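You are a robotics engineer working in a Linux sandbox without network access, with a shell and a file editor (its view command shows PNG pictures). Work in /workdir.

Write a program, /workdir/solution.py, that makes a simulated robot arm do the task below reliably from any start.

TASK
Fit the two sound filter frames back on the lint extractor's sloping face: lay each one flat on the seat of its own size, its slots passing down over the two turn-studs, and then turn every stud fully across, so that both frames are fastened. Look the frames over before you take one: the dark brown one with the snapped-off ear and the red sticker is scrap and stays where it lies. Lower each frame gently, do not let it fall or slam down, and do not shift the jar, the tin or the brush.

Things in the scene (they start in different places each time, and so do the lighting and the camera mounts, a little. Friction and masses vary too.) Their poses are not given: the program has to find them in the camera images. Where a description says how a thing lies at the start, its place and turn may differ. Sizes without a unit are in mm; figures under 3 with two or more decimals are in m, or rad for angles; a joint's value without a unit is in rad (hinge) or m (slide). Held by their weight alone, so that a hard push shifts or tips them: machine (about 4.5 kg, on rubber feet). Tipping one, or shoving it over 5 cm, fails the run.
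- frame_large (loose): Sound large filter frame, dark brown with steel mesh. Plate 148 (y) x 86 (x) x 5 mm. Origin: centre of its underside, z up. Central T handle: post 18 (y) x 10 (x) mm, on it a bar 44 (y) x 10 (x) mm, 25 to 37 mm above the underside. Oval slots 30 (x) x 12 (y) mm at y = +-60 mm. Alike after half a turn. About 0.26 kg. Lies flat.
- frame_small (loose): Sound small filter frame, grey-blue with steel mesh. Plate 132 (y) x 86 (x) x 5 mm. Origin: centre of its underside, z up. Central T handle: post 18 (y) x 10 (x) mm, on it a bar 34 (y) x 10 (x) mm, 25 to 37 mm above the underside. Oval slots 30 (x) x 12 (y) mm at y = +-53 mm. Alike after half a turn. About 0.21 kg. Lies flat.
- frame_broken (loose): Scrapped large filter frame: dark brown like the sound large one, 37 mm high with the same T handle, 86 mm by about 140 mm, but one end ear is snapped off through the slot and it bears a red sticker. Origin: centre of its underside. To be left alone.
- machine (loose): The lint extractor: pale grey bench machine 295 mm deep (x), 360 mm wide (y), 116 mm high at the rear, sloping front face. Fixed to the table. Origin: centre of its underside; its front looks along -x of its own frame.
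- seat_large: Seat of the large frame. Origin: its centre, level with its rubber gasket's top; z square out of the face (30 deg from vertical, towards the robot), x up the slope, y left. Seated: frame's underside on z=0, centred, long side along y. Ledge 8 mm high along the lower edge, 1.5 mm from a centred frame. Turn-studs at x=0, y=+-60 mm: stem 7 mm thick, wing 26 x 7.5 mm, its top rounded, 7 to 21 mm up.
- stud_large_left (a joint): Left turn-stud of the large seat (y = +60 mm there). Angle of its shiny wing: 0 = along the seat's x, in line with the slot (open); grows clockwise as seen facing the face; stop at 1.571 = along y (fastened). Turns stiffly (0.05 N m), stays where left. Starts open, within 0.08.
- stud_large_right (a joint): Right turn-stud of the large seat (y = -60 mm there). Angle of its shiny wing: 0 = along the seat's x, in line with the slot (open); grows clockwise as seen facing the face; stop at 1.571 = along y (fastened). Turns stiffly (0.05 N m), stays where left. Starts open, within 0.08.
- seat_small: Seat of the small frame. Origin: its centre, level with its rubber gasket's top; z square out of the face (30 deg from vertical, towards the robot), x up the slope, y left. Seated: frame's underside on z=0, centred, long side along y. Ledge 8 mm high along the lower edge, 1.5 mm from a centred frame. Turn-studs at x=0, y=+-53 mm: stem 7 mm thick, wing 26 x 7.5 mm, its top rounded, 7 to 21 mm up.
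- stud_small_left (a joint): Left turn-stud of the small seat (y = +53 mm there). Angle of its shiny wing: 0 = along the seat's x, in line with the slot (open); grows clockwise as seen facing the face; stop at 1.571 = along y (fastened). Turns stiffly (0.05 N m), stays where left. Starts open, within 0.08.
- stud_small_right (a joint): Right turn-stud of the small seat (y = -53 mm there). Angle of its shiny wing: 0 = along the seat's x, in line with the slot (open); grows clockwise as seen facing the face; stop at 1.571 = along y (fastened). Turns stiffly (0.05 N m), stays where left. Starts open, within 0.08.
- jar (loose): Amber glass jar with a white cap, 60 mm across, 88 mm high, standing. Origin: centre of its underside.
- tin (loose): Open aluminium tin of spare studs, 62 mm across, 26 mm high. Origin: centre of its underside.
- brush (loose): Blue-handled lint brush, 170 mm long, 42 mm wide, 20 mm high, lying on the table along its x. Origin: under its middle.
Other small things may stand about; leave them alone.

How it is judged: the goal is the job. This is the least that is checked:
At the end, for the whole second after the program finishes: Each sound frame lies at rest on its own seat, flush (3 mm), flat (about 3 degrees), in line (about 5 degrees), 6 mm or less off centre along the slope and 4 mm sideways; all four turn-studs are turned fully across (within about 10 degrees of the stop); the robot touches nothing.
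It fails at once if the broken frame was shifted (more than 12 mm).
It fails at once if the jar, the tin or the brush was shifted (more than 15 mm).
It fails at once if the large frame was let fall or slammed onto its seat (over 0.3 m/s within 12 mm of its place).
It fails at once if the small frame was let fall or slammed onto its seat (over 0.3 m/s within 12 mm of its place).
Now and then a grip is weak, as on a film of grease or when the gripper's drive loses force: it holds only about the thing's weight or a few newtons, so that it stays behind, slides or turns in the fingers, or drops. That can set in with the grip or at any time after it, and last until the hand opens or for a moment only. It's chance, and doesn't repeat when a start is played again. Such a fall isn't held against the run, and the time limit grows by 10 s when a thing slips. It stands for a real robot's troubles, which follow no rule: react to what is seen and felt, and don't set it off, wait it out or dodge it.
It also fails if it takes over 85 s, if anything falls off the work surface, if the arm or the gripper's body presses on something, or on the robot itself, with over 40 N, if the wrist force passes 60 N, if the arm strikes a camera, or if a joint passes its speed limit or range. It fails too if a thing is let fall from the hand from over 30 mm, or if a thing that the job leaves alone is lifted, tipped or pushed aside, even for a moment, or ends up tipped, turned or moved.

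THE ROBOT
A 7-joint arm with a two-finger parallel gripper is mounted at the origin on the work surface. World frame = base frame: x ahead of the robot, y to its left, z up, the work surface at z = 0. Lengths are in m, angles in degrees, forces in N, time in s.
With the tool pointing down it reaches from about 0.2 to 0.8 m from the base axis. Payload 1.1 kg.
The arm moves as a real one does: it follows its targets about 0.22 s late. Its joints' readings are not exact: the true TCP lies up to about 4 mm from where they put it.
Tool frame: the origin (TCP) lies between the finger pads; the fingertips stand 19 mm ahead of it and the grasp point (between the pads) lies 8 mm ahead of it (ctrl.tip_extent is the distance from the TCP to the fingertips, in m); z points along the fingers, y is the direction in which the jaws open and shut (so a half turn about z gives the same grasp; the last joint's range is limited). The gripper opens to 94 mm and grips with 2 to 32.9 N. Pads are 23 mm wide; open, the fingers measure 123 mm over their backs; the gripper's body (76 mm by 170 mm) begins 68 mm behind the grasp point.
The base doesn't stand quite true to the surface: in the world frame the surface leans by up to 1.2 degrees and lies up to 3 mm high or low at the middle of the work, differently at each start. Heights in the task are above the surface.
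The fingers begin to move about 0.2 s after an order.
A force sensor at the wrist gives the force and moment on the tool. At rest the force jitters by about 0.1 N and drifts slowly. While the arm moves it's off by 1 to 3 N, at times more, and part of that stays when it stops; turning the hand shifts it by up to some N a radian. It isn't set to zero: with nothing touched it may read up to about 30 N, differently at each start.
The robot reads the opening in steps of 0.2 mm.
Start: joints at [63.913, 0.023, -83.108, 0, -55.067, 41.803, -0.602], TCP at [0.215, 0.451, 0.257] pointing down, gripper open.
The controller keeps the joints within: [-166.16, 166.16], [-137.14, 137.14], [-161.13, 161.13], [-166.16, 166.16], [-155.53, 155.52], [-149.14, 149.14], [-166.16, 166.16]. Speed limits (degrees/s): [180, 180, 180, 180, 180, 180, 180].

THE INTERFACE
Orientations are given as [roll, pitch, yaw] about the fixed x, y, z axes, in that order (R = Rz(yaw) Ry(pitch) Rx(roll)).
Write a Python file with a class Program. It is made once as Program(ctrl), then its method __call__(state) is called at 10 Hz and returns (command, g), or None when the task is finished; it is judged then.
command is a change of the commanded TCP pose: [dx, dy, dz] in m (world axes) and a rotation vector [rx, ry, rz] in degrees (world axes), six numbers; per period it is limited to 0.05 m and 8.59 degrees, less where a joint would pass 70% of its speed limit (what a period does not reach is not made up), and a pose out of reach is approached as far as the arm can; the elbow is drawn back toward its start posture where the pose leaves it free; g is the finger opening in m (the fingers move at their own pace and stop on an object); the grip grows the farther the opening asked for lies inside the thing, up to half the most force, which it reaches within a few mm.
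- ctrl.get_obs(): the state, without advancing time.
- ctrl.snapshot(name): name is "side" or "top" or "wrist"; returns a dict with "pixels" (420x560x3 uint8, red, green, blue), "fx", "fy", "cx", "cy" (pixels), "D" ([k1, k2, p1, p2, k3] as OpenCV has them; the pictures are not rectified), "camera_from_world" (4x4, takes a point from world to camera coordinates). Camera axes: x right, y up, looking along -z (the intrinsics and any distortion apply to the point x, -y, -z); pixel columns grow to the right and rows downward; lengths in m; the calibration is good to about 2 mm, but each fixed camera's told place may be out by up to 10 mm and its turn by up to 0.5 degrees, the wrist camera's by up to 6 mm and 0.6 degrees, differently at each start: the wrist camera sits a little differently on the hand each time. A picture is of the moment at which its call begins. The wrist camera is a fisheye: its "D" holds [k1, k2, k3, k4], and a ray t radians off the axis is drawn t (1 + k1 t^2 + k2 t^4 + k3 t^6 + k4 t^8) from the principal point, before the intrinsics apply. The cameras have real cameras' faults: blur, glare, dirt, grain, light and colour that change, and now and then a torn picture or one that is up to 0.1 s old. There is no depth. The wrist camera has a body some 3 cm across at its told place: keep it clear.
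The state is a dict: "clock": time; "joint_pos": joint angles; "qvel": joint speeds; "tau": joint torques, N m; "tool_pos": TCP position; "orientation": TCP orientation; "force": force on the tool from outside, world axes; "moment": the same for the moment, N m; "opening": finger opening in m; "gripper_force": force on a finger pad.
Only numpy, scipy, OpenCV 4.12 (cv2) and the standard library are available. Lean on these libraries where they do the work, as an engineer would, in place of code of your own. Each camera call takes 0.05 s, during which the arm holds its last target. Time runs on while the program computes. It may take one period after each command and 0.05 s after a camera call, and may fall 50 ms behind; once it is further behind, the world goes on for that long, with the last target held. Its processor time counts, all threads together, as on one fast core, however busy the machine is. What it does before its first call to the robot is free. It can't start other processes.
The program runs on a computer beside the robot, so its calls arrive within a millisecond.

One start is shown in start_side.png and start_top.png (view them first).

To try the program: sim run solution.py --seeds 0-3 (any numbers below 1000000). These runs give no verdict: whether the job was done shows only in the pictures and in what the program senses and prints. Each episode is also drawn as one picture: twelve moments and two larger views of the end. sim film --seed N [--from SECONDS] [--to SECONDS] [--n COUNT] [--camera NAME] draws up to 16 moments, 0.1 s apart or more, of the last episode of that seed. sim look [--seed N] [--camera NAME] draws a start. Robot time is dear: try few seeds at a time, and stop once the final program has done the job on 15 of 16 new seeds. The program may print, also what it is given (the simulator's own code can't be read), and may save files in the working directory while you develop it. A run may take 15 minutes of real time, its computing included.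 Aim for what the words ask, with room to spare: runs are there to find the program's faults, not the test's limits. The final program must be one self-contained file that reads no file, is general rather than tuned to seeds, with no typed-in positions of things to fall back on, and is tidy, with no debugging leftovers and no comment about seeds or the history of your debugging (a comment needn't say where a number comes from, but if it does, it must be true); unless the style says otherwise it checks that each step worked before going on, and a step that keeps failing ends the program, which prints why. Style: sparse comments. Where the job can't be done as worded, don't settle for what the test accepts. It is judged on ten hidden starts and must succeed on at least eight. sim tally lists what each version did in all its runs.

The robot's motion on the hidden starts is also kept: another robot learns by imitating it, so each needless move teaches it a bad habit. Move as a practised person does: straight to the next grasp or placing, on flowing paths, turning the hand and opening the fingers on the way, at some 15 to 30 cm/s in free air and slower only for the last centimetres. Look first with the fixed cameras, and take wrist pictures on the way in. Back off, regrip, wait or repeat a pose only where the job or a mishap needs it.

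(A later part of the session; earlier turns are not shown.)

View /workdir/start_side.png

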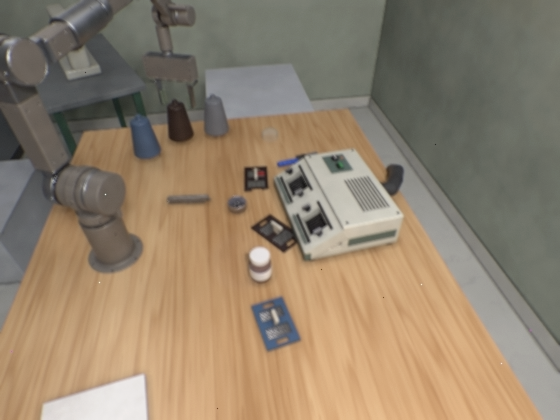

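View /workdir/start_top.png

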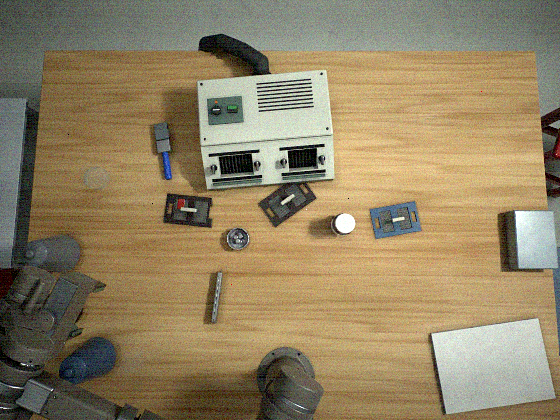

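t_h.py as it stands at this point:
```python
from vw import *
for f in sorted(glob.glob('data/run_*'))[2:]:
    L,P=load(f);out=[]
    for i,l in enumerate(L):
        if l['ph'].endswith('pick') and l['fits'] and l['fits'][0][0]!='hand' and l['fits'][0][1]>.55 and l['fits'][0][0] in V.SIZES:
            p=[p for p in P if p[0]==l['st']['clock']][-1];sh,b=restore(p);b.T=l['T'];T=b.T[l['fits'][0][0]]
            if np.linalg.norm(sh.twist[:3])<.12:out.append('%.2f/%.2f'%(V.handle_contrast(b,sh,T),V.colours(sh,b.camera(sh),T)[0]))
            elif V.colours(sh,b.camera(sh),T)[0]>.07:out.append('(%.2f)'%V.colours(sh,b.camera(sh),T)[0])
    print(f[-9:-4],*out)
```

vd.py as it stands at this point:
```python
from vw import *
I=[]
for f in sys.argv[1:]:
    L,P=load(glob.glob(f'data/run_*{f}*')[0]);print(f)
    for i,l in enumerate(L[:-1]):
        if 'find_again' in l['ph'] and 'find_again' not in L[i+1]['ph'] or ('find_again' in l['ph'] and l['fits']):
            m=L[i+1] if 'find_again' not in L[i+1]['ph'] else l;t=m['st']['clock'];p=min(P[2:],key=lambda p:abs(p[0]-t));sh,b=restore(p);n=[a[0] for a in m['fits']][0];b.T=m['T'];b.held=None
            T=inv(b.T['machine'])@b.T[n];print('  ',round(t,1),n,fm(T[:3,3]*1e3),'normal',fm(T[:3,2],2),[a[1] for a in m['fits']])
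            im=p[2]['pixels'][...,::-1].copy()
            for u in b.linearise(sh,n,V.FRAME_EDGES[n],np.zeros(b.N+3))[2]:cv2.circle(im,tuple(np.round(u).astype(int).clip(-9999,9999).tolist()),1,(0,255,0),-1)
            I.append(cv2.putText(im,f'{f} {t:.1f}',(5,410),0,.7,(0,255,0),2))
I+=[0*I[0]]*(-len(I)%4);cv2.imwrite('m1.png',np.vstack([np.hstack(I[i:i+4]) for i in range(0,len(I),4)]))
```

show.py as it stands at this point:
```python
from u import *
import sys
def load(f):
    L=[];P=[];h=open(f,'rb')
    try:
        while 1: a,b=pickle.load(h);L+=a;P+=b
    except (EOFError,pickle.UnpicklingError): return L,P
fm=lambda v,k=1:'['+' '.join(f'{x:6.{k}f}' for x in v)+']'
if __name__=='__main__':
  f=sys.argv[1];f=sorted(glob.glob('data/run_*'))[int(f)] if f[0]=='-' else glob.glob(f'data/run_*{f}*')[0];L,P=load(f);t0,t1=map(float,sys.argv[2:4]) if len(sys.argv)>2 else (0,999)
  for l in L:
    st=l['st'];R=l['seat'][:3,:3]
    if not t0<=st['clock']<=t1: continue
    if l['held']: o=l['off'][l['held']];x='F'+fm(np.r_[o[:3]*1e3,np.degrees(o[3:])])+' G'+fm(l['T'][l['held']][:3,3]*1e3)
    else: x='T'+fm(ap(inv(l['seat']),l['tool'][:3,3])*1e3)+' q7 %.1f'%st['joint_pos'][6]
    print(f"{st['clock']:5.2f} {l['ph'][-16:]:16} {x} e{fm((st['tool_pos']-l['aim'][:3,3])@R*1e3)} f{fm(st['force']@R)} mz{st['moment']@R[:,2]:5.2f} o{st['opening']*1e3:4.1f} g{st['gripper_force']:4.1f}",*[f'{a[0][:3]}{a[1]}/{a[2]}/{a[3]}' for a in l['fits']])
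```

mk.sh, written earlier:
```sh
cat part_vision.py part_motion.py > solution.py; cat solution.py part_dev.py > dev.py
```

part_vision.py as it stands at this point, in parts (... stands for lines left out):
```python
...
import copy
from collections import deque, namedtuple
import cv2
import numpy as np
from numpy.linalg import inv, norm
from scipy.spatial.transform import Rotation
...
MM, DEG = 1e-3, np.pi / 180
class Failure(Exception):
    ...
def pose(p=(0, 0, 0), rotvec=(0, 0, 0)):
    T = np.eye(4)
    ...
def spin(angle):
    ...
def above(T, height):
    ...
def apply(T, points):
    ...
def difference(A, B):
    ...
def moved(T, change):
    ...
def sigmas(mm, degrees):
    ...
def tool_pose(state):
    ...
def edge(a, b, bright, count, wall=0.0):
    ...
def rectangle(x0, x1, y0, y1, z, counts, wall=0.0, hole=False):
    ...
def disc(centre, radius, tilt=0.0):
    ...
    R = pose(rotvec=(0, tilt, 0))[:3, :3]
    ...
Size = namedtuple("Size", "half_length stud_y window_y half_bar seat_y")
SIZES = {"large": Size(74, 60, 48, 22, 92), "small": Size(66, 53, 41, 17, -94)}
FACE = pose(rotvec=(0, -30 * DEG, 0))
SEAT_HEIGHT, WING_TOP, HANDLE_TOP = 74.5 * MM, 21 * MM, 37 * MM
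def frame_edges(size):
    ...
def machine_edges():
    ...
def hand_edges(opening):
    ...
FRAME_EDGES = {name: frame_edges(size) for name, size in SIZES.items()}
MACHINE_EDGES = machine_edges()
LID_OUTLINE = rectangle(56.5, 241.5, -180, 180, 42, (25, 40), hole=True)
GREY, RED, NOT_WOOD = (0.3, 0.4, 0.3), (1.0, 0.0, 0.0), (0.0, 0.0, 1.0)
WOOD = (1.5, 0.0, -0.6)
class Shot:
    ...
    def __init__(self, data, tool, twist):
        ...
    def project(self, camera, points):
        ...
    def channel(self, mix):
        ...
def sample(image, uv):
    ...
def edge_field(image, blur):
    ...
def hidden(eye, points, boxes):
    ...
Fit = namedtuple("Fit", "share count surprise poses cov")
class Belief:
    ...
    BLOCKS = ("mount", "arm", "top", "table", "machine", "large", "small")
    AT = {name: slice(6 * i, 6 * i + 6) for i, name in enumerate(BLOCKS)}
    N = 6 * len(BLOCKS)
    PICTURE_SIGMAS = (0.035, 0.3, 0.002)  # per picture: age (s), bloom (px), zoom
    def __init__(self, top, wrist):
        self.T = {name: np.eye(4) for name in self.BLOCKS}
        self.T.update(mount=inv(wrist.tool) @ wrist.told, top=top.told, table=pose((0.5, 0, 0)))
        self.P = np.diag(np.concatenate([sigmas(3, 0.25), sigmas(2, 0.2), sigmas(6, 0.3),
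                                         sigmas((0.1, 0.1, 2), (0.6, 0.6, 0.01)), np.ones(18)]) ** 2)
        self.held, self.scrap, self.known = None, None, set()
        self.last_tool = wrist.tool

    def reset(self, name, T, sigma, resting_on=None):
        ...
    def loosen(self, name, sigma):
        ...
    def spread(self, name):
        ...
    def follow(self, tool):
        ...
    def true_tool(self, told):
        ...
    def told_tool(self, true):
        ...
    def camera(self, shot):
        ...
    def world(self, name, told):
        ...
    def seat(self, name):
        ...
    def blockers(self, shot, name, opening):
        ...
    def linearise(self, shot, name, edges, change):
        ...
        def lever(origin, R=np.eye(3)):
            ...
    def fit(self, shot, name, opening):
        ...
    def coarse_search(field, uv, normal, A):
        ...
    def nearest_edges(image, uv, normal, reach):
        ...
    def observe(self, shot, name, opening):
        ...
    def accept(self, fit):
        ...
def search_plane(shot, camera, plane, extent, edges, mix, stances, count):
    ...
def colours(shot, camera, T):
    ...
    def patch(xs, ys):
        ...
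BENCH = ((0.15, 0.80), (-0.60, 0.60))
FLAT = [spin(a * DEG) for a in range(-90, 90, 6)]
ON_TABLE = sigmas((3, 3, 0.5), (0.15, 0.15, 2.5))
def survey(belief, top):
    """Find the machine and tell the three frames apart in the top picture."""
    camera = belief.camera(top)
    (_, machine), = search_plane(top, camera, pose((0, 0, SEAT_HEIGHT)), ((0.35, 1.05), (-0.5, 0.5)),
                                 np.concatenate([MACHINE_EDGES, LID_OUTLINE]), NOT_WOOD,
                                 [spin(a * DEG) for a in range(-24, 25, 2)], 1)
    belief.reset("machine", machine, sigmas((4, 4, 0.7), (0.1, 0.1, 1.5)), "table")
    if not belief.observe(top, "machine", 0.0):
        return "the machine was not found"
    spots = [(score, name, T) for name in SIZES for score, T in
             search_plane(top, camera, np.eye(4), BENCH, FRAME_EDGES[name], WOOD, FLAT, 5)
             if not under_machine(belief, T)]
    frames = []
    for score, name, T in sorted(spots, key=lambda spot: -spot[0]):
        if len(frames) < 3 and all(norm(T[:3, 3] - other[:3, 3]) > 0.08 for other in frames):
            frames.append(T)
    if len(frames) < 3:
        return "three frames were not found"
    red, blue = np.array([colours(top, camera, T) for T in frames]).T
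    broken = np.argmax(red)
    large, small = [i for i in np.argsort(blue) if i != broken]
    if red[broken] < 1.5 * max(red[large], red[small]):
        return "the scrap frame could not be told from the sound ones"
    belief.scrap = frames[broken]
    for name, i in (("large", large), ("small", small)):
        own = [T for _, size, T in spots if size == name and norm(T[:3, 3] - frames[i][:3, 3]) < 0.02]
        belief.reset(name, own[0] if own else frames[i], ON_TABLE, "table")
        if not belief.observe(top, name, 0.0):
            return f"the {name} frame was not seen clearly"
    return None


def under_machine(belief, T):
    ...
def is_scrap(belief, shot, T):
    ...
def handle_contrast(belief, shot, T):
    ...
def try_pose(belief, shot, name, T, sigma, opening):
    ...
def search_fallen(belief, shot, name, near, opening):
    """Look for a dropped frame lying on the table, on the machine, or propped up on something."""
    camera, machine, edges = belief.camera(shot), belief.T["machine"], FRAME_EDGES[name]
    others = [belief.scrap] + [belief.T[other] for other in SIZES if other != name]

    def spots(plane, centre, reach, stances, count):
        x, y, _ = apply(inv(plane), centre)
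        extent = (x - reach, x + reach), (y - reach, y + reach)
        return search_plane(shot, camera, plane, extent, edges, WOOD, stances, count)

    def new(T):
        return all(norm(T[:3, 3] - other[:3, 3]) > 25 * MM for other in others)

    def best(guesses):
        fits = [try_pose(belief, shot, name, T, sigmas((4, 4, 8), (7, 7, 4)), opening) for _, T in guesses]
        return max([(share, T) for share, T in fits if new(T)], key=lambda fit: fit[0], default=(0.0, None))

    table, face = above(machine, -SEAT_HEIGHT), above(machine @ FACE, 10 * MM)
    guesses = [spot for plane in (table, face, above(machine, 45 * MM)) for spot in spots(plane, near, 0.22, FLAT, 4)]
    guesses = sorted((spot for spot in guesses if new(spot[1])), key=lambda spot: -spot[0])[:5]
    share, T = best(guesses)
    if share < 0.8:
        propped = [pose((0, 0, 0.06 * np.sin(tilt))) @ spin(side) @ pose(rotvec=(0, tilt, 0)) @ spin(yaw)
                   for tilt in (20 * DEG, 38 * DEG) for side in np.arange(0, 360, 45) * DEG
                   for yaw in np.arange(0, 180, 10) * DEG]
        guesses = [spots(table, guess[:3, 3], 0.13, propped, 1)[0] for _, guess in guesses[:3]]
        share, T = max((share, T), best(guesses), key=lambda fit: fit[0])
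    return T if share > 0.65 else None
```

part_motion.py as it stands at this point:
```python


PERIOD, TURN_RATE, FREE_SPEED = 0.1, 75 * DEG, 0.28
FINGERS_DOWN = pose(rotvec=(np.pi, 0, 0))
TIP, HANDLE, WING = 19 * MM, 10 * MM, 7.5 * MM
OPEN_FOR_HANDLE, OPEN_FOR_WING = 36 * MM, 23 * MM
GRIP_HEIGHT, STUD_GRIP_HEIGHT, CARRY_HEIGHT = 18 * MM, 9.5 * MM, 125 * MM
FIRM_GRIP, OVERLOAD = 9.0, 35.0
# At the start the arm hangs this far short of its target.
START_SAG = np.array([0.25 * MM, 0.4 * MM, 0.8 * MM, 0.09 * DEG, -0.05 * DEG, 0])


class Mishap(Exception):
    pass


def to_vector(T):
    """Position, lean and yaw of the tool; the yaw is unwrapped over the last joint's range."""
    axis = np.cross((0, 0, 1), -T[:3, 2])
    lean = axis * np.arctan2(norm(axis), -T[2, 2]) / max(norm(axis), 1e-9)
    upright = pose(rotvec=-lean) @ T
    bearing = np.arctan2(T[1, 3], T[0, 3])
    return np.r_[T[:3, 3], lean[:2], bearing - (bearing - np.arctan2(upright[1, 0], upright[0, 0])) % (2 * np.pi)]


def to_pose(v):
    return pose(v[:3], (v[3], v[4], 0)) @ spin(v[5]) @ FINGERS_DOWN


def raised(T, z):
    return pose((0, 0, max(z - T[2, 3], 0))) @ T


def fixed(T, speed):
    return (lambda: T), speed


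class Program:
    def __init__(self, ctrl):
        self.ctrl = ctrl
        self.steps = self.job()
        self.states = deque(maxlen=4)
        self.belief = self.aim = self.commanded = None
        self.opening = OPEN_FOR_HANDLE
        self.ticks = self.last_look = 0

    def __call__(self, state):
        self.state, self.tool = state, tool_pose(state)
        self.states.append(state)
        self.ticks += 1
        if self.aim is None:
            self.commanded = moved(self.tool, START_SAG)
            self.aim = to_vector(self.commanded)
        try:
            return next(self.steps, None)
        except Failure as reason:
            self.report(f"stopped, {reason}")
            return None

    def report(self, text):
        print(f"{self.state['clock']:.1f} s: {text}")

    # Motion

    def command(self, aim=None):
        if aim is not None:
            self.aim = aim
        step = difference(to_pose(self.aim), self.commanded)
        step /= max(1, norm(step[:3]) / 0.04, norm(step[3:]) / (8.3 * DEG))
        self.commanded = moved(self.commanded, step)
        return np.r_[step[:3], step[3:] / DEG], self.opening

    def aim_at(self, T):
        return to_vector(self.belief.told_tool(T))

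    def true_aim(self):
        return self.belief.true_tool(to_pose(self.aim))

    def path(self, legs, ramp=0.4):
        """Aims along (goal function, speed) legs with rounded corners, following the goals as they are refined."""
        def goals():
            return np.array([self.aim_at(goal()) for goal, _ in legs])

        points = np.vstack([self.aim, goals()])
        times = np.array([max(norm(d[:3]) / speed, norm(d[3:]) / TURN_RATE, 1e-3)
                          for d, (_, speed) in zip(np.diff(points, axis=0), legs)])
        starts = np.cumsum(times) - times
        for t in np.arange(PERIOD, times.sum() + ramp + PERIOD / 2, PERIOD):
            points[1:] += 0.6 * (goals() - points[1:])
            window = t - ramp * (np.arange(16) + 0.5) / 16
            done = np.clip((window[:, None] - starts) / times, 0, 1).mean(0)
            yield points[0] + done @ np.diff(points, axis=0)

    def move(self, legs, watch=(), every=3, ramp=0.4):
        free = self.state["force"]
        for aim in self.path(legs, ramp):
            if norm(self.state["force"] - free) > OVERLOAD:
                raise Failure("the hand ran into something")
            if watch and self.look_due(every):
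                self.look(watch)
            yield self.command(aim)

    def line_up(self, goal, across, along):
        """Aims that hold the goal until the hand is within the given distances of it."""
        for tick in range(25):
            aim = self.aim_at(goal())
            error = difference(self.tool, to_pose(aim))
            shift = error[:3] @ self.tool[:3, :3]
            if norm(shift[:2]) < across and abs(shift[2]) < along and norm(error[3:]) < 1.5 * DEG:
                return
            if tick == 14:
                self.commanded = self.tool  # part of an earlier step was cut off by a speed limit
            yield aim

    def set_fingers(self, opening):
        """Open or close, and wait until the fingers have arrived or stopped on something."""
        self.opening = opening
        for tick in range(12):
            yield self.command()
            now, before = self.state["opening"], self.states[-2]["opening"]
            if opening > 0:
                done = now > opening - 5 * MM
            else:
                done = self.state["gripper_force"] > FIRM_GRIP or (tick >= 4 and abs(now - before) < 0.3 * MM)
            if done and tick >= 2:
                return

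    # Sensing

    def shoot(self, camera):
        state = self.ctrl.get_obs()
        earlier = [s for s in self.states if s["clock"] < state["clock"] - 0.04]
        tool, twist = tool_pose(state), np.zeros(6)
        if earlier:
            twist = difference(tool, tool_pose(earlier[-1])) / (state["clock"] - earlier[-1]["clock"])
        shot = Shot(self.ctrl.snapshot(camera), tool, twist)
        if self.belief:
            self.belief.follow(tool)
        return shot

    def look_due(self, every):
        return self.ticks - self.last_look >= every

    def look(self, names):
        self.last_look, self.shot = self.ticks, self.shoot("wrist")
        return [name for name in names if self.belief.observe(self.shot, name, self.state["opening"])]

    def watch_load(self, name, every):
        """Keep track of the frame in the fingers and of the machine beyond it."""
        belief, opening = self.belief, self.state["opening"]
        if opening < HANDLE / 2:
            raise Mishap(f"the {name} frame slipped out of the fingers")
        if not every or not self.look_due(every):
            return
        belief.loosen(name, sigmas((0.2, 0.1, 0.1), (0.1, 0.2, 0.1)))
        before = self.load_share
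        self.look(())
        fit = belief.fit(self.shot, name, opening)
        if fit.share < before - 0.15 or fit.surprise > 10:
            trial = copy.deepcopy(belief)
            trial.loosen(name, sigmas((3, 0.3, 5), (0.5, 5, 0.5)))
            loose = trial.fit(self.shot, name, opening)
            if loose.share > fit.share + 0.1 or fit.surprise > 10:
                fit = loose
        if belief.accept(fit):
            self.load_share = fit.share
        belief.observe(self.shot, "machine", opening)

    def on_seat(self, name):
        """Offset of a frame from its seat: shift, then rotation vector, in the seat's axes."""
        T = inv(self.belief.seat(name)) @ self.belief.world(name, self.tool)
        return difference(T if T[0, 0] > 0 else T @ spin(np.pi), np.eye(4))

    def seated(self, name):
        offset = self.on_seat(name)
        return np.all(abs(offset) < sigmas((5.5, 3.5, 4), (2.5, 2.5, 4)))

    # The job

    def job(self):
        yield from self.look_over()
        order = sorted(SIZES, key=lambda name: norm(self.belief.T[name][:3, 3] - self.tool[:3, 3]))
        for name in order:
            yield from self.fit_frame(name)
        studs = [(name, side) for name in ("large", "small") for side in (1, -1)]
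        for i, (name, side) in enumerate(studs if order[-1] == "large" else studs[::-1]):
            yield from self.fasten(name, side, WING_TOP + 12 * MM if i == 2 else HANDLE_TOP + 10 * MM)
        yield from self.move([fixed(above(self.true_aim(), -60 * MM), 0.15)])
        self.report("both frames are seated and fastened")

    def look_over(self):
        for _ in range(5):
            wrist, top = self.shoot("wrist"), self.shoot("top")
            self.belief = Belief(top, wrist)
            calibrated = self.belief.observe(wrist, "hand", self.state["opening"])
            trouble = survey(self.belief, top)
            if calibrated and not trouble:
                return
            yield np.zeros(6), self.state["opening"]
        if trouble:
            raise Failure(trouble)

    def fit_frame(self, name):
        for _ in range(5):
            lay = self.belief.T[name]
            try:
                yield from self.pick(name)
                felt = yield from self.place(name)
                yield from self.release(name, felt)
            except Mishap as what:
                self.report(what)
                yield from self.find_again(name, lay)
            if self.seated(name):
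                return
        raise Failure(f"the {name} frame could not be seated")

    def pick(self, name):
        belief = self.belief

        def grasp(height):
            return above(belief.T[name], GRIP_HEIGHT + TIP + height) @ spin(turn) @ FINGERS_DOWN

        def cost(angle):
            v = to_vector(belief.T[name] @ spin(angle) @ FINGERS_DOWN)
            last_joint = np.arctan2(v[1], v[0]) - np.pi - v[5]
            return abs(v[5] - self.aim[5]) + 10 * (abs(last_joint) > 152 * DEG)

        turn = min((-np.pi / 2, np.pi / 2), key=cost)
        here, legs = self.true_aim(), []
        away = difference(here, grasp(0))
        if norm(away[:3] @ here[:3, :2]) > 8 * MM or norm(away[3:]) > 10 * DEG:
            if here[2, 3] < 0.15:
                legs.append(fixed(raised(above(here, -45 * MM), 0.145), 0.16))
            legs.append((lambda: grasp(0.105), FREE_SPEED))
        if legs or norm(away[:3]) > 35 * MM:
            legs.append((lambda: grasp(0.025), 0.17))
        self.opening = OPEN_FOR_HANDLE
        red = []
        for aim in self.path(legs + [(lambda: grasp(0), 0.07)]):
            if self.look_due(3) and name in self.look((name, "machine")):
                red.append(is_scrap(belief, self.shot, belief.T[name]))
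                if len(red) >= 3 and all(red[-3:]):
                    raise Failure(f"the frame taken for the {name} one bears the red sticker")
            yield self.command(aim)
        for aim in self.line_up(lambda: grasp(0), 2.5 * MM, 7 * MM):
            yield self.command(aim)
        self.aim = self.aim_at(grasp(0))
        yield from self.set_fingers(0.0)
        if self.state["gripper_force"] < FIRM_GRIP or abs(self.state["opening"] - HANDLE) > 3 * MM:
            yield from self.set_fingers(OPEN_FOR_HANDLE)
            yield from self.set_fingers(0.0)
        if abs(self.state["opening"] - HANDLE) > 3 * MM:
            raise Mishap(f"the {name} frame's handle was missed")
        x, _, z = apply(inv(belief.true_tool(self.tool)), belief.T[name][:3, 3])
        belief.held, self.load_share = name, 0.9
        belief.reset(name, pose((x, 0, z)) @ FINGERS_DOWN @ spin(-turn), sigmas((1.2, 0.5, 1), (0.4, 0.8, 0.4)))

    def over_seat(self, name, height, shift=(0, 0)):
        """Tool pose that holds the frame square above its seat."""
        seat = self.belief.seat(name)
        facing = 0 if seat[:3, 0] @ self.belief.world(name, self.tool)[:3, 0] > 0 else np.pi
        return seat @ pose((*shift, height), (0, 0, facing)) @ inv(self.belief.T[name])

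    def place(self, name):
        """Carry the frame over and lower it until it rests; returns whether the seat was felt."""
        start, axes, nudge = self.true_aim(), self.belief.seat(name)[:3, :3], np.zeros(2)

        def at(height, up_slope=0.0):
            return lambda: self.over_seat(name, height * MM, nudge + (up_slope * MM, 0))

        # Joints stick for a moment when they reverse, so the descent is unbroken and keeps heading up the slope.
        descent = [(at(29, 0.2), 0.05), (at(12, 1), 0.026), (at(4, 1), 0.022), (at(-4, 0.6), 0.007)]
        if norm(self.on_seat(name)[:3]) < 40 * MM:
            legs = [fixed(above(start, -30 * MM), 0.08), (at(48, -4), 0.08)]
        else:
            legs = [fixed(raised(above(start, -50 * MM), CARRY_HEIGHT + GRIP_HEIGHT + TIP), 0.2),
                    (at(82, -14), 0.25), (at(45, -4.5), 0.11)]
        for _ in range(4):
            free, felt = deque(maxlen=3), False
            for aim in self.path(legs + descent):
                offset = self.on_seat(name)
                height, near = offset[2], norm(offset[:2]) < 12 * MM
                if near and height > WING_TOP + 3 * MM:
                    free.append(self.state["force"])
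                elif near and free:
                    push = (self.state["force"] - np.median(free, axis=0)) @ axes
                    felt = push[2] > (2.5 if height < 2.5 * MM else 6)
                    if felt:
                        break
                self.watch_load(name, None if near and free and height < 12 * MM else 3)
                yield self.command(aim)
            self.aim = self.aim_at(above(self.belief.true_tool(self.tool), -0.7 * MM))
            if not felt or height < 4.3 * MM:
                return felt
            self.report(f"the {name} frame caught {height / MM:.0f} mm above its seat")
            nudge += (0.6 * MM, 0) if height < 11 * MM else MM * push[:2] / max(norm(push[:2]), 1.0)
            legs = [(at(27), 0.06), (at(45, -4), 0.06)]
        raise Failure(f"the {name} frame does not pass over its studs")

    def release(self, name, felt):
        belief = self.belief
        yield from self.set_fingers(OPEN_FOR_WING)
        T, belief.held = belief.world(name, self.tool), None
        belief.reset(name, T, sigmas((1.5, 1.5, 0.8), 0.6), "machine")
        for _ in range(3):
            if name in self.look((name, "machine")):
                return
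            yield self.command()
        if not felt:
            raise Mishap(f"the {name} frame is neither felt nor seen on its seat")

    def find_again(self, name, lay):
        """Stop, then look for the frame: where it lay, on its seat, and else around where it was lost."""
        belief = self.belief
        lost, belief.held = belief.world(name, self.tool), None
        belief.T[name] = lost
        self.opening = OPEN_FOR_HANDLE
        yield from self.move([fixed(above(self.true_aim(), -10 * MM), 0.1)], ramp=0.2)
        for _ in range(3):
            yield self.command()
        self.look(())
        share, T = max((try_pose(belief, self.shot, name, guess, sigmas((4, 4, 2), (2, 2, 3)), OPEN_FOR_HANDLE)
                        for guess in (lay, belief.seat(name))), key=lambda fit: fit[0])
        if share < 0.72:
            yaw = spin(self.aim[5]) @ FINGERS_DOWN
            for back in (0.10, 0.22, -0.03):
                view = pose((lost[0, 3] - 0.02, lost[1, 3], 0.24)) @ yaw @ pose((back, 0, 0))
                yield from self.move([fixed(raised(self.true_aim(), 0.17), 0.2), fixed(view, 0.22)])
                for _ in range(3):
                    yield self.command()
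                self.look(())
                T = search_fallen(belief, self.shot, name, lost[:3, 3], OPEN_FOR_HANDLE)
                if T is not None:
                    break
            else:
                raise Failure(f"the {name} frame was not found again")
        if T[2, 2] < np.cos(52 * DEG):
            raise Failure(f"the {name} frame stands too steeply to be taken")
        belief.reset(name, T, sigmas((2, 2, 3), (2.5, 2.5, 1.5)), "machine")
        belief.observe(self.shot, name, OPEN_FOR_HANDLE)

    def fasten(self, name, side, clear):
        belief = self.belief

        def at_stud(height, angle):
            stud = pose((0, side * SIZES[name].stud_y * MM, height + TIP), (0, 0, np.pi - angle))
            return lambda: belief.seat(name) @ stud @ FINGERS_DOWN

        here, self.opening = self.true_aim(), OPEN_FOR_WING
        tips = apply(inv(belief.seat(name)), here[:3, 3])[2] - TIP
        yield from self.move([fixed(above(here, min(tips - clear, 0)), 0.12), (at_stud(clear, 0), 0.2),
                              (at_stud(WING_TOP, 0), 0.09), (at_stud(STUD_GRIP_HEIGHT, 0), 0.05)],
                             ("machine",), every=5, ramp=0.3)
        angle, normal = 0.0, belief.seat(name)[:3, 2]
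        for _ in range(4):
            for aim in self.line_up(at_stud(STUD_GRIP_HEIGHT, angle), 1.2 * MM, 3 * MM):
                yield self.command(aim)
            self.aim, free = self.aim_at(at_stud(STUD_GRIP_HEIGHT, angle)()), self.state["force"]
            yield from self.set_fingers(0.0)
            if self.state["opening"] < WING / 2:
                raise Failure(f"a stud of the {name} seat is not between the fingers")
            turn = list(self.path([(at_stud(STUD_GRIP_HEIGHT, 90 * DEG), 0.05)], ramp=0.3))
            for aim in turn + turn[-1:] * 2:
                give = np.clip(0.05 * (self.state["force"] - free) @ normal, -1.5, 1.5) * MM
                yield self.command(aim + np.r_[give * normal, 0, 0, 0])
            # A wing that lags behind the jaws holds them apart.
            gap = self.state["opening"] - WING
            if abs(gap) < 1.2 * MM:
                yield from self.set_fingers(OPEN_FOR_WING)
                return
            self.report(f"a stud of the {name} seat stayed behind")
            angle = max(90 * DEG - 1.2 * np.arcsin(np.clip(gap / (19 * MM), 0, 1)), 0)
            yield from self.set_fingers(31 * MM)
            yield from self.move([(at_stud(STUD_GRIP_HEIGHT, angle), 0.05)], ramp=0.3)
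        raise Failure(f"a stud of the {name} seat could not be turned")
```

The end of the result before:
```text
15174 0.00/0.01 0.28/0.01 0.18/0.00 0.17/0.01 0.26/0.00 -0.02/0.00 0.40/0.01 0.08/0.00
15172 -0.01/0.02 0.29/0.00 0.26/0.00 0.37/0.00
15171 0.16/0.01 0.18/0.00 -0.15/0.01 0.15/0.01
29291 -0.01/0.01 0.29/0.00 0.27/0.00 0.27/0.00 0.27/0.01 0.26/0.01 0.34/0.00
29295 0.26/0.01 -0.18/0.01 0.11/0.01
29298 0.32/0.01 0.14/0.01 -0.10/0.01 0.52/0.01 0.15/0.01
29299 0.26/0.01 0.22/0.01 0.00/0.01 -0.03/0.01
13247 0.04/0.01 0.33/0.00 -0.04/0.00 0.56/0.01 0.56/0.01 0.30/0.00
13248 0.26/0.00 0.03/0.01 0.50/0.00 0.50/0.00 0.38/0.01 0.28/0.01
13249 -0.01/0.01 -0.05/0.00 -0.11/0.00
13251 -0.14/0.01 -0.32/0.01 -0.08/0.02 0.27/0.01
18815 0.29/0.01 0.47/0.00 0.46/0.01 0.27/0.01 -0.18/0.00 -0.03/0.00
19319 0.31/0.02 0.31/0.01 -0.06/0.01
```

```bash
cd /workdir; sed -i 's/if np.linalg.norm(sh.twist\[:3\])<.12:out.append(.*/if sh.tool[2,3]>.13 and not V.hidden(b.camera(sh)[:3,3],ap(T,np.array([[0,0,.039]])),b.blockers(sh,"large",.036)[:4])[0]:out.append("%.2f"%V.handle_contrast(b,sh,T))/' t_h.py; python3 t_h.py
```

```text
15174 0.00 0.01 0.01 0.04 0.25 0.18 0.17 0.32 0.34 0.23
15172 0.32
15171 0.16 0.26 0.34 0.38 0.42
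29291 0.31
29295
29298 0.32 0.33 0.40 0.55 0.52 0.53 0.56 0.57
29299 0.26 0.31 0.32 0.56 0.50
13247 0.56 0.56 0.55 0.52
13248 0.26 0.26 0.28 0.39 0.50 0.50 0.52
13249 -0.05 -0.08 0.01
13251 -0.32 -0.08 0.27 0.28
18815 0.44 -0.18 -0.07 -0.03
19319 0.31 0.29 0.34 0.32 0.30 -0.06 -0.03 -0.01 -0.03
```

```bash
cd /workdir; python3 - <<'E'
s=open('part_vision.py').read()
s=s.replace('''        return max([(share, T) for share, T in fits if new(T)], key=lambda fit: fit[0], default=(0.0, None))''','''        fits = [(share, T) for share, T in fits if new(T) and handle_contrast(belief, shot, T) > 0.06]
        return max(fits, key=lambda fit: fit[0], default=(0.0, None))''')
s=s.replace("return T if share > 0.65 else None","return T if share > 0.62 else None")
s=s.replace('''        guesses = [spots(table, guess[:3, 3], 0.13, propped, 1)[0] for _, guess in guesses[:3]]''','''        guesses = [spots(table, guess[:3, 3], 0.13, propped, 1)[0] for _, guess in guesses[:3]]''')
open('part_vision.py','w').write(s)
s=open('part_motion.py').read()
a=s.index('    def pick(');b=s.index('    def over_seat')
s=s[:a]+'''    def pick(self, name):
        belief = self.belief

        def grasp(height):
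            handle = above(belief.T[name], HANDLE_MIDDLE)
            tilt = to_vector(handle @ FINGERS_DOWN)[3:5]
            handle = moved(handle, np.r_[0, 0, 0, -upright * tilt, 0])
            return above(handle, GRIP_HEIGHT + TIP - HANDLE_MIDDLE + height) @ spin(turn) @ FINGERS_DOWN

        def cost(angle):
            v = to_vector(belief.T[name] @ spin(angle) @ FINGERS_DOWN)
            last_joint = np.arctan2(v[1], v[0]) - np.pi - v[5]
            return abs(v[5] - self.aim[5]) + 10 * (abs(last_joint) > 152 * DEG)

        turn = min((-np.pi / 2, np.pi / 2), key=cost)
        for upright in (0.0, 0.3, 0.6, 1.0):
            if body_clear(inv(belief.T["machine"]) @ grasp(0)):
                break
        else:
            raise Failure(f"the {name} frame lies where the hand cannot take it")
        here, legs = self.true_aim(), []
        away = difference(here, grasp(0))
        if norm(away[:3] @ here[:3, :2]) > 8 * MM or norm(away[3:]) > 10 * DEG:
            if here[2, 3] < 0.15:
                legs.append(fixed(raised(above(here, -45 * MM), 0.145), 0.16))
            legs.append((lambda: raised(grasp(0.105), 0.135), FREE_SPEED))
        if legs or norm(away[:3]) > 35 * MM:
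            legs.append((lambda: grasp(0.025), 0.17))
        self.opening, red, free = OPEN_FOR_HANDLE, [], self.state["force"]
        for aim in self.path(legs + [(lambda: grasp(0), 0.07)]):
            if self.look_due(3) and name in self.look((name, "machine")):
                red.append(is_scrap(belief, self.shot, belief.T[name]))
            left = norm(self.tool[:3, 3] - grasp(0)[:3, 3])
            if red[-3:] == [True] * 3:
                raise Failure(f"the frame taken for the {name} one bears the red sticker")
            if left > 70 * MM:
                free = self.state["force"]
            elif len(legs) > 1 and not red:
                raise Mishap(f"the {name} frame is not where it lay")
            elif norm(self.state["force"] - free) > 15:
                raise Mishap(f"the fingers struck something on the way to the {name} frame")
            yield self.command(aim)
        yield from self.line_up(lambda: grasp(0), 2.5 * MM, 7 * MM)
        yield from self.set_fingers(0.0)
        if self.state["gripper_force"] < FIRM_GRIP or abs(self.state["opening"] - HANDLE) > 3 * MM:
            yield from self.set_fingers(OPEN_FOR_HANDLE)
            yield from self.set_fingers(0.0)
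        if abs(self.state["opening"] - HANDLE) > 3 * MM:
            raise Mishap(f"the {name} frame's handle was missed")
        x, _, z = apply(inv(belief.true_tool(self.tool)) @ belief.T[name], np.array([0, 0, HANDLE_MIDDLE]))
        belief.held, self.load_share = name, 0.9
        belief.reset(name, pose((x, 0, z + HANDLE_MIDDLE)) @ FINGERS_DOWN @ spin(-turn),
                     sigmas((1.2, 0.5, 0.8), (0.4, 0.8, 0.4)))

'''+s[b:]
s=s.replace('''        """Aims that hold the goal until the hand is within the given distances of it."""''','''        """Hold the goal until the hand is within the given distances of it."""''')
s=s.replace('''            aim = self.aim_at(goal())
            error = difference(self.tool, to_pose(aim))''','''            self.aim = self.aim_at(goal())
            error = difference(self.tool, to_pose(self.aim))''')
s=s.replace('''limit
            yield aim
''','''limit
            yield self.command()
        raise Failure("the hand does not reach its goal")
''')
s=s.replace("for tick in range(25):","for tick in range(40):")
s=s.replace('''            for aim in self.line_up(at_stud(STUD_GRIP_HEIGHT, angle), 1.2 * MM, 3 * MM):
                yield self.command(aim)
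            self.aim, free = self.aim_at(at_stud(STUD_GRIP_HEIGHT, angle)()), self.state["force"]
''','''            yield from self.line_up(at_stud(STUD_GRIP_HEIGHT, angle), 1.2 * MM, 3 * MM)
            free = self.state["force"]
''')
s=s.replace("GRIP_HEIGHT, STUD_GRIP_HEIGHT, CARRY_HEIGHT = 18 * MM,","GRIP_HEIGHT, STUD_GRIP_HEIGHT, CARRY_HEIGHT = 19 * MM,")
s=s.replace("TIP, HANDLE, WING = 19 * MM, 10 * MM, 7.5 * MM","TIP, HANDLE, HANDLE_MIDDLE, WING = 19 * MM, 10 * MM, 31 * MM, 7.5 * MM")
s=s.replace('''def fixed(''','''def body_clear(tool):
    """Whether the gripper's body is clear of machine and table, for a tool pose in the machine's frame."""
    corners = np.array([(x, y, -60) for x in (-38, 38) for y in (-85, -45, 0, 45, 85)]) * MM
    x, y, z = apply(tool, corners).T / MM
    return np.all(z > np.where((x > -60) & (abs(y) < 185), np.minimum(x * np.tan(30 * DEG) + 15, 55), -55))


def fixed(''')
s=s.replace("sigmas((4, 4, 2), (2, 2, 3)), OPEN","sigmas((3, 3, 1.5), (1.5, 1.5, 2)), OPEN").replace("if share < 0.72:","if share < 0.75:")
s=s.replace('''frame was not found again")''','''frame was not found again with its handle up")''')
s=s.replace('''        if T[2, 2] < np.cos(52 * DEG):
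            raise Failure(f"the {name} frame stands too steeply to be taken")
''','')
open('part_motion.py','w').write(s)
E
sh mk.sh; (cat dev.py; echo "DISTS=[.26,.19,.055,.04,.03]"; cat part_drop.py) > drop.py; sim run drop.py --seeds 12-17 | grep -v drawn
```

```text
seed 12: ran (15.97 s, 1.23 s of it while the program computed)
  peaks (forces smoothed over 0.04 s; joint_speed as a share of its limit): {'wrist_N': 13.23, 'joint_speed': 0.21}
  printed:
    /workdir/data/run_215453_27556.pkl
    4.8 s: TEST drop large at [-0.144  0.061  0.072]
    5.3 s: the large frame slipped out of the fingers
    14.6 s: TEST seated [ 0.0009  0.     -0.0004  0.0012 -0.0009  0.0011]
    14.6 s: stopped, test over
seed 13: ran (18.38 s, 2.88 s of it while the program computed)
  peaks (forces smoothed over 0.04 s; joint_speed as a share of its limit): {'wrist_N': 6.41, 'joint_speed': 0.4}
  printed:
    /workdir/data/run_215452_27558.pkl
    5.6 s: TEST drop large at [-0.085  0.125  0.114]
    6.1 s: the large frame slipped out of the fingers
    17.0 s: TEST seated [ 0.001   0.0006 -0.      0.     -0.0012 -0.0003]
    17.0 s: stopped, test over
seed 14: ran (9.87 s, 0.77 s of it while the program computed)
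  peaks (forces smoothed over 0.04 s; joint_speed as a share of its limit): {'wrist_N': 37.73, 'joint_speed': 0.29}
  printed:
    /workdir/data/run_215453_27562.pkl
    7.5 s: TEST drop large at [-0.002  0.003  0.026]
    7.9 s: the large frame caught 17 mm above its seat
    7.9 s: the large frame slipped out of the fingers
    8.5 s: TEST seated [-0.0015 -0.0012 -0.0005 -0.0062 -0.0112 -0.0001]
    8.5 s: stopped, test over
seed 15: ran (10.15 s, 0.8 s of it while the program computed)
  peaks (forces smoothed over 0.04 s; joint_speed as a share of its limit): {'wrist_N': 22.45, 'joint_speed': 0.33}
  printed:
    /workdir/data/run_215452_27560.pkl
    7.8 s: TEST drop small at [-0.001  0.     0.028]
    8.2 s: the small frame slipped out of the fingers
    8.8 s: TEST seated [-0.0021  0.0003  0.0014 -0.0045  0.0189 -0.0013]
    8.8 s: stopped, test over
seed 16: ran (8.94 s, 0.74 s of it while the program computed)
  peaks (forces smoothed over 0.04 s; joint_speed as a share of its limit): {'wrist_N': 16.5, 'joint_speed': 0.29}
  printed:
    /workdir/data/run_215470_32101.pkl
    6.5 s: TEST drop large at [-0.006 -0.001  0.036]
    7.0 s: the large frame slipped out of the fingers
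    7.6 s: TEST seated [-0.0016  0.0012  0.0005 -0.0032 -0.0081  0.0003]
    7.6 s: stopped, test over
seed 17: ran (19.03 s, 2.78 s of it while the program computed)
  peaks (forces smoothed over 0.04 s; joint_speed as a share of its limit): {'wrist_N': 9.68, 'joint_speed': 0.41}
  printed:
    /workdir/data/run_215470_32104.pkl
    6.5 s: TEST drop small at [-0.049  0.153  0.096]
    7.0 s: the small frame slipped out of the fingers
    17.7 s: TEST seated [ 0.0014  0.0001  0.0005 -0.0038 -0.0016 -0.    ]
    17.7 s: stopped, test over
6 run
```

```bash
cd /workdir; python3 vd.py 27556 27558 32104 27562; python3 show.py 27562 7.4 8.6 | cut -c1-190
```

View /workdir/m1.png

```text
27556
   5.9 large [-130.3  136.0   51.8] normal [ -0.13   0.00   0.99] [0.12, 0.56, 0.6]
   7.1 large [-143.2  138.2  -75.8] normal [  0.00  -0.01   1.00] [0.86, 0.87, 0.78, 0.77, 0.29, 0.28, 0.33, 0.36, 0.26, 0.87]
27558
   6.7 large [ -71.6  125.1   63.9] normal [ -0.44   0.00   0.90] [0.04, 0.59, 0.51]
   7.9 large [ -79.8  159.3  -39.9] normal [ -0.45   0.28   0.85] [0.49, 0.49, 0.45, 0.47, 0.47, 0.44, 0.47, 0.48, 0.31, 0.86, 0.86, 0.41, 0.4, 0.86, 0.86, 0.85]
32104
   7.6 small [ -67.3  -33.8   67.1] normal [ -0.44   0.01   0.90] [0.0, 0.55, 0.65]
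   8.7 small [ -86.2  -16.5  -45.2] normal [ -0.48   0.01   0.88] [0.7, 0.71, 0.44, 0.46, 0.46, 0.45, 0.34, 0.6, 0.61, 0.73, 0.71, 0.73, 0.71, 0.48, 0.48, 0.71]
27562
   8.5 large [  -1.1   90.8   -1.2] normal [ -0.51   0.01   0.86] [0.1, 0.89, 0.89, 0.87]
 7.47 /fit_frame/place F[  -1.7    2.6   26.2    0.1    0.1    0.3] G[   0.4    0.3   38.0] e[  -2.3    2.5    7.3] f[   1.0    2.1   -5.8] mz 0.03 o 9.8 g16.4
 7.57 /fit_frame/place F[  -0.8    2.3   24.1    0.1    0.1    0.2] G[   0.4    0.3   38.0] e[  -1.5    2.2    7.8] f[   0.6    2.1   -5.9] mz 0.03 o 9.8 g16.4
 7.67 /fit_frame/place F[  -0.2    1.5   21.7    0.1    0.1    0.1] G[   0.4    0.3   38.0] e[  -1.0    1.3    8.0] f[   0.9    2.2   -5.8] mz 0.03 o 9.8 g16.4 lar0.61/60/0 lar0.6/59/0 mac0.
 7.82 /fit_frame/place F[   2.4    1.0   18.9    0.1   -0.2    0.0] G[   0.4    0.3   38.0] e[   1.4    0.9    7.5] f[   1.9    2.1   -3.0] mz 0.03 o15.7 g 0.1
 7.92 /find_again/move T[   3.0    0.7   55.2] q7 -79.2 e[   0.0    0.0   -3.2] f[   1.5    2.9    4.7] mz 0.00 o 1.0 g 4.4
 8.02 /find_again/move T[  -0.4    0.7   54.4] q7 -79.2 e[  -3.4    0.1   -9.0] f[ -10.0    4.1   34.4] mz 0.04 o 1.0 g26.4
 8.12 /find_again/move T[  -0.4    0.7   54.5] q7 -79.2 e[  -3.3    0.1  -11.4] f[  -8.9    4.7   30.1] mz-0.01 o 8.0 g25.9
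 8.22 frame/find_again T[   2.9    0.9   56.0] q7 -79.2 e[  -0.0    0.4   -9.9] f[   2.4    2.3   -3.7] mz 0.04 o20.7 g 0.0
 8.32 frame/find_again T[   6.0    1.0   59.6] q7 -79.2 e[   3.0    0.5   -6.3] f[   3.3    2.1   -2.7] mz 0.03 o33.8 g 0.0
 8.42 frame/find_again T[   6.4    0.7   63.4] q7 -79.2 e[   3.5    0.1   -2.6] f[   2.4    1.6   -2.8] mz 0.02 o35.8 g 0.0
 8.52                  T[   6.7    0.4   65.5] q7 -79.3 e[   3.8   -0.2   -0.4] f[   2.8    2.1   -3.1] mz 0.03 o36.0 g 0.0 lar0.1/9/3 lar0.89/49/1 lar0.89/49/0 lar0.87/48/0
```

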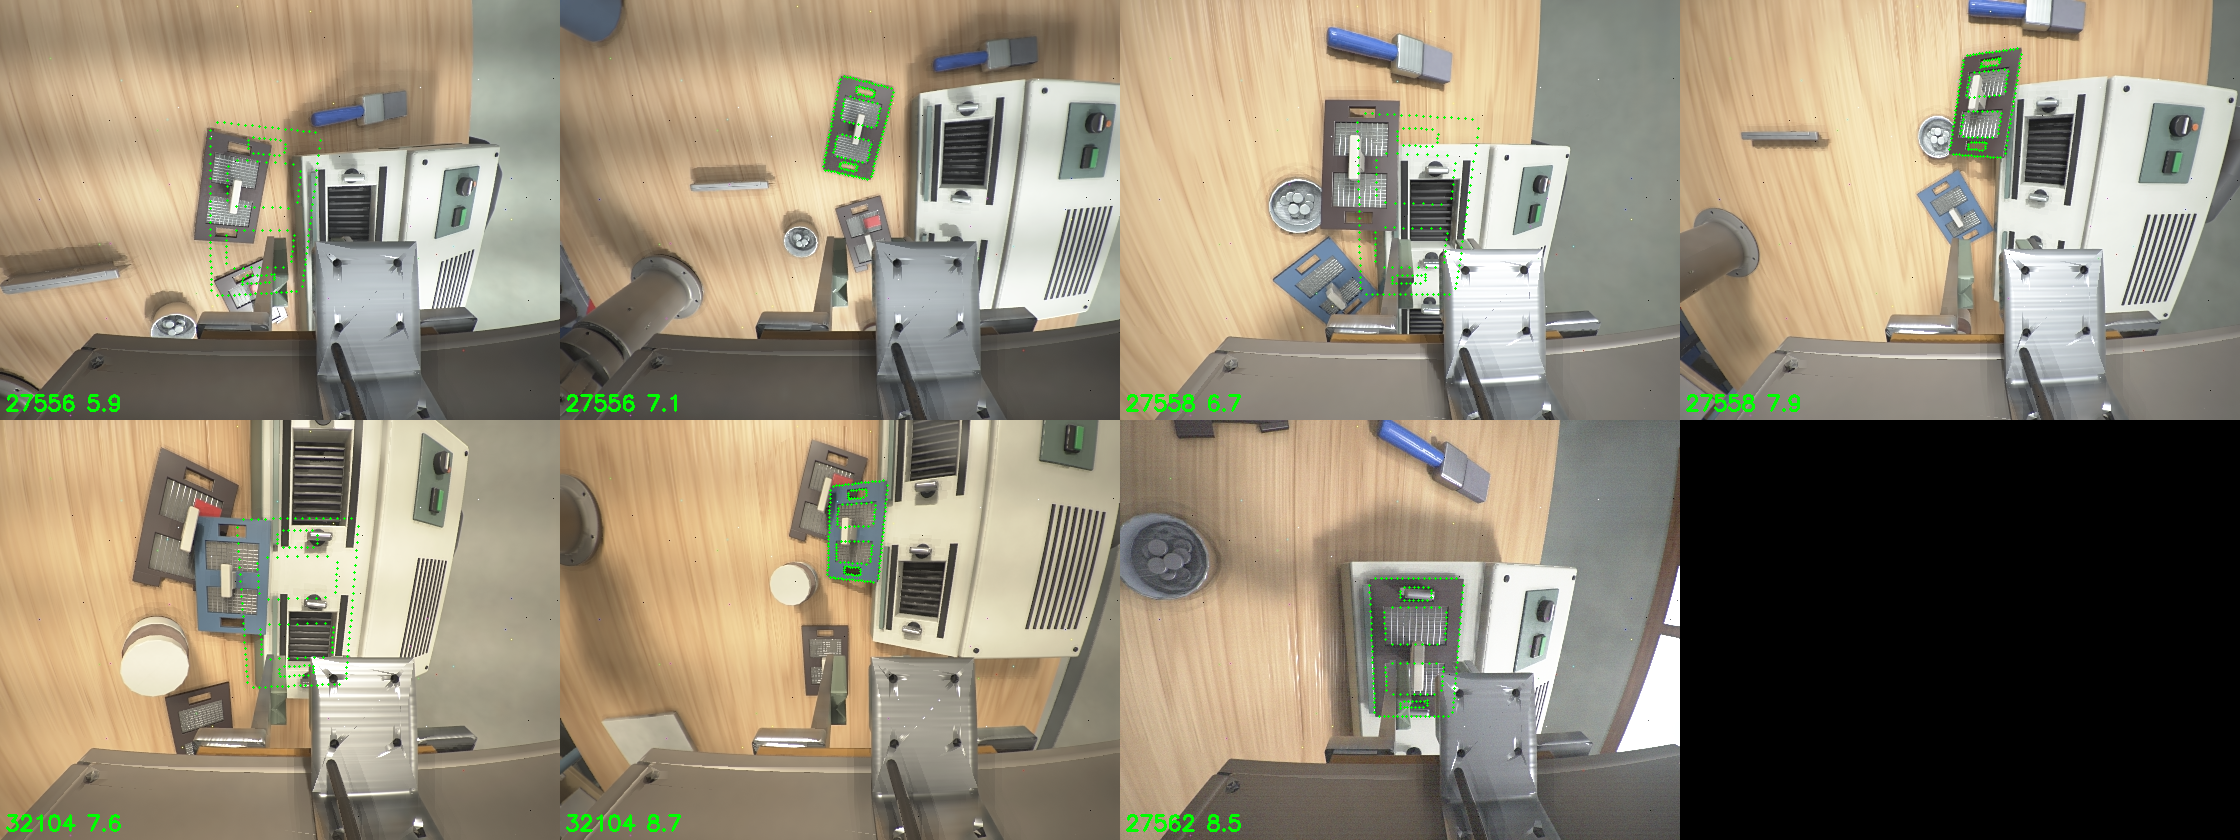

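```bash
cd /workdir; python3 - <<'E'
s=open('part_vision.py').read()
s=s.replace("sigmas(2, 0.2), sigmas(6, 0.3)","sigmas(2, 0.2), sigmas(7, 0.35)")
s=s.replace('''            return f"the {name} frame was not seen clearly"
''','''            return f"the {name} frame was not seen clearly"
    for name in belief.known:
        belief.loosen(name, sigmas((1.5, 1.5, 0.3), (0.05, 0.05, 0.3)))
''')
open('part_vision.py','w').write(s)
s=open('part_motion.py').read()
s=s.replace('''        yield from self.move([fixed(above(self.true_aim(), -10 * MM), 0.1)], ramp=0.2)
        for _ in range(3):
            yield self.command()
        self.look(())
''','''        ahead = max((self.aim[:3] - self.tool[:3, 3]) @ self.tool[:3, 2], 0)
        self.aim[:3] -= (ahead + 12 * MM) * self.tool[:3, 2]
        for _ in range(6):
            yield self.command()
        self.look(())
''')
s=s.replace("self.belief = self.aim = self.commanded = None","self.belief = self.shot = self.aim = self.commanded = self.load_share = None")
s=s.replace('''            self.aim = self.aim_at(above(self.belief.true_tool(self.tool), -0.7 * MM))
''','''            self.watch_load(name, None)
            self.aim = to_vector(above(self.tool, -0.7 * MM))
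''')
open('part_motion.py','w').write(s)
E
cat > part_weak.py <<'E'

_Q = Program
class Program(_Q):
    n = 0; slack = None; t0 = None; slid = 0
    def fasten(s, *a):
        s.n += 1; s.slack = {1: .017, 2: .029}.get(s.n); s.was = False
        yield from super().fasten(*a)
    def __call__(s, st):
        r = super().__call__(st)
        if r and s.slack:
            if r[1] == 0: s.was = True; return r[0], s.slack
            if s.was: s.slack = None
        b = s.belief
        if r and b.held and 'place' in str(s.steps.gi_yieldfrom.gi_yieldfrom):
            s.t0 = s.t0 or s.ticks
            if 9 <= s.ticks - s.t0 < 9 + TICKS: return r[0], G
        else: s.t0 = None
        return r
E
sh mk.sh; (cat dev.py; echo "TICKS=8;G=.0097"; cat part_weak.py) > weak.py; sim run weak.py --seeds 6 | grep -v drawn; python3 summ.py 1
```

```text
seed 6: ran (47.56 s, 0.81 s of it while the program computed)
  peaks (forces smoothed over 0.04 s; joint_speed as a share of its limit): {'wrist_N': 13.94, 'joint_speed': 0.42}
  printed:
    /workdir/data/run_215551_7835.pkl
    22.6 s: a stud of the small seat stayed behind
    31.0 s: a stud of the small seat stayed behind
    46.3 s: both frames are seated and fastened
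1 run
data/run_215551_7835.pkl T 46.3 cpu 0.03
   0.0 pick 4.8s share min 0.94 mac 0.98 df [   0.2   -0.3    0.4] q7 -76
   4.8 carry large 2.6s share min 0.66 mac 0.72 G [  -1.3    0.4   37.6] [  -1.5    0.1   40.3] gmin 10.6
   7.4 insert 1.7s @20 [   0.3   -0.3] @8 [   0.9   -0.1] end [   0.9   -0.0    0.8] maxf [   0.6    0.6    0.6]
   9.1 release maxf [   1.8    2.3    6.3] off [   1.5    0.2    0.1   -0.1   -0.0    0.1] [('large', 0.94, 51, 2), ('machine', 0.79, 30, 0)]
   9.4 pick 3.4s share min 0.94 mac 0.71 df [  -0.5    0.4    0.1] q7 -152
  12.8 carry small 2.7s share min 0.79 mac 0.50 G [  -0.4    0.3   37.6] [  -0.3    0.2   37.0] gmin 10.8
  15.5 insert 1.7s @20 [   0.6    0.0] @8 [   0.9   -0.0] end [   0.9   -0.0    1.0] maxf [   0.7    0.3    0.6]
  17.2 release maxf [   4.7    1.7   14.2] off [   1.3   -0.4    0.8   -0.1   -0.2    0.2] [('small', 0.93, 54, 1), ('machine', 1.0, 91, 1)]
  24.6 hop 1.6s turn 1.3s [   0.9 -239.0   28.9] [   0.7 -239.2   28.8] [   0.2 -239.4   28.8] f [   0.8    0.7    2.0] [  -3.2   -1.4    4.3] o 7.4 q7 54 gmin 16.3
  33.5 hop 7.4s turn 2.0s [   1.0 -133.3   28.6] [   1.0 -133.0   28.6] [   0.3 -133.7   28.5] f [  -0.1   -0.7    0.7] [  -5.9  -10.9    4.5] o 7.4 q7 71 gmin 16.4
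  38.4 hop 2.9s turn 2.0s [  -0.2  -60.0   28.6] [  -0.2  -59.8   28.6] [   0.2  -59.5   28.5] f [  -0.9    0.5    1.9] [  -3.5    3.7    5.7] o 7.4 q7 84 gmin 16.3
  43.5 hop 3.0s turn 2.0s [  -0.0   60.0   28.9] [   0.0   60.0   28.8] [   0.3   60.2   28.8] f [  -0.9    0.4    2.6] [  -3.6    2.3    4.0] o 7.2 q7 107 gmin 16.4
```

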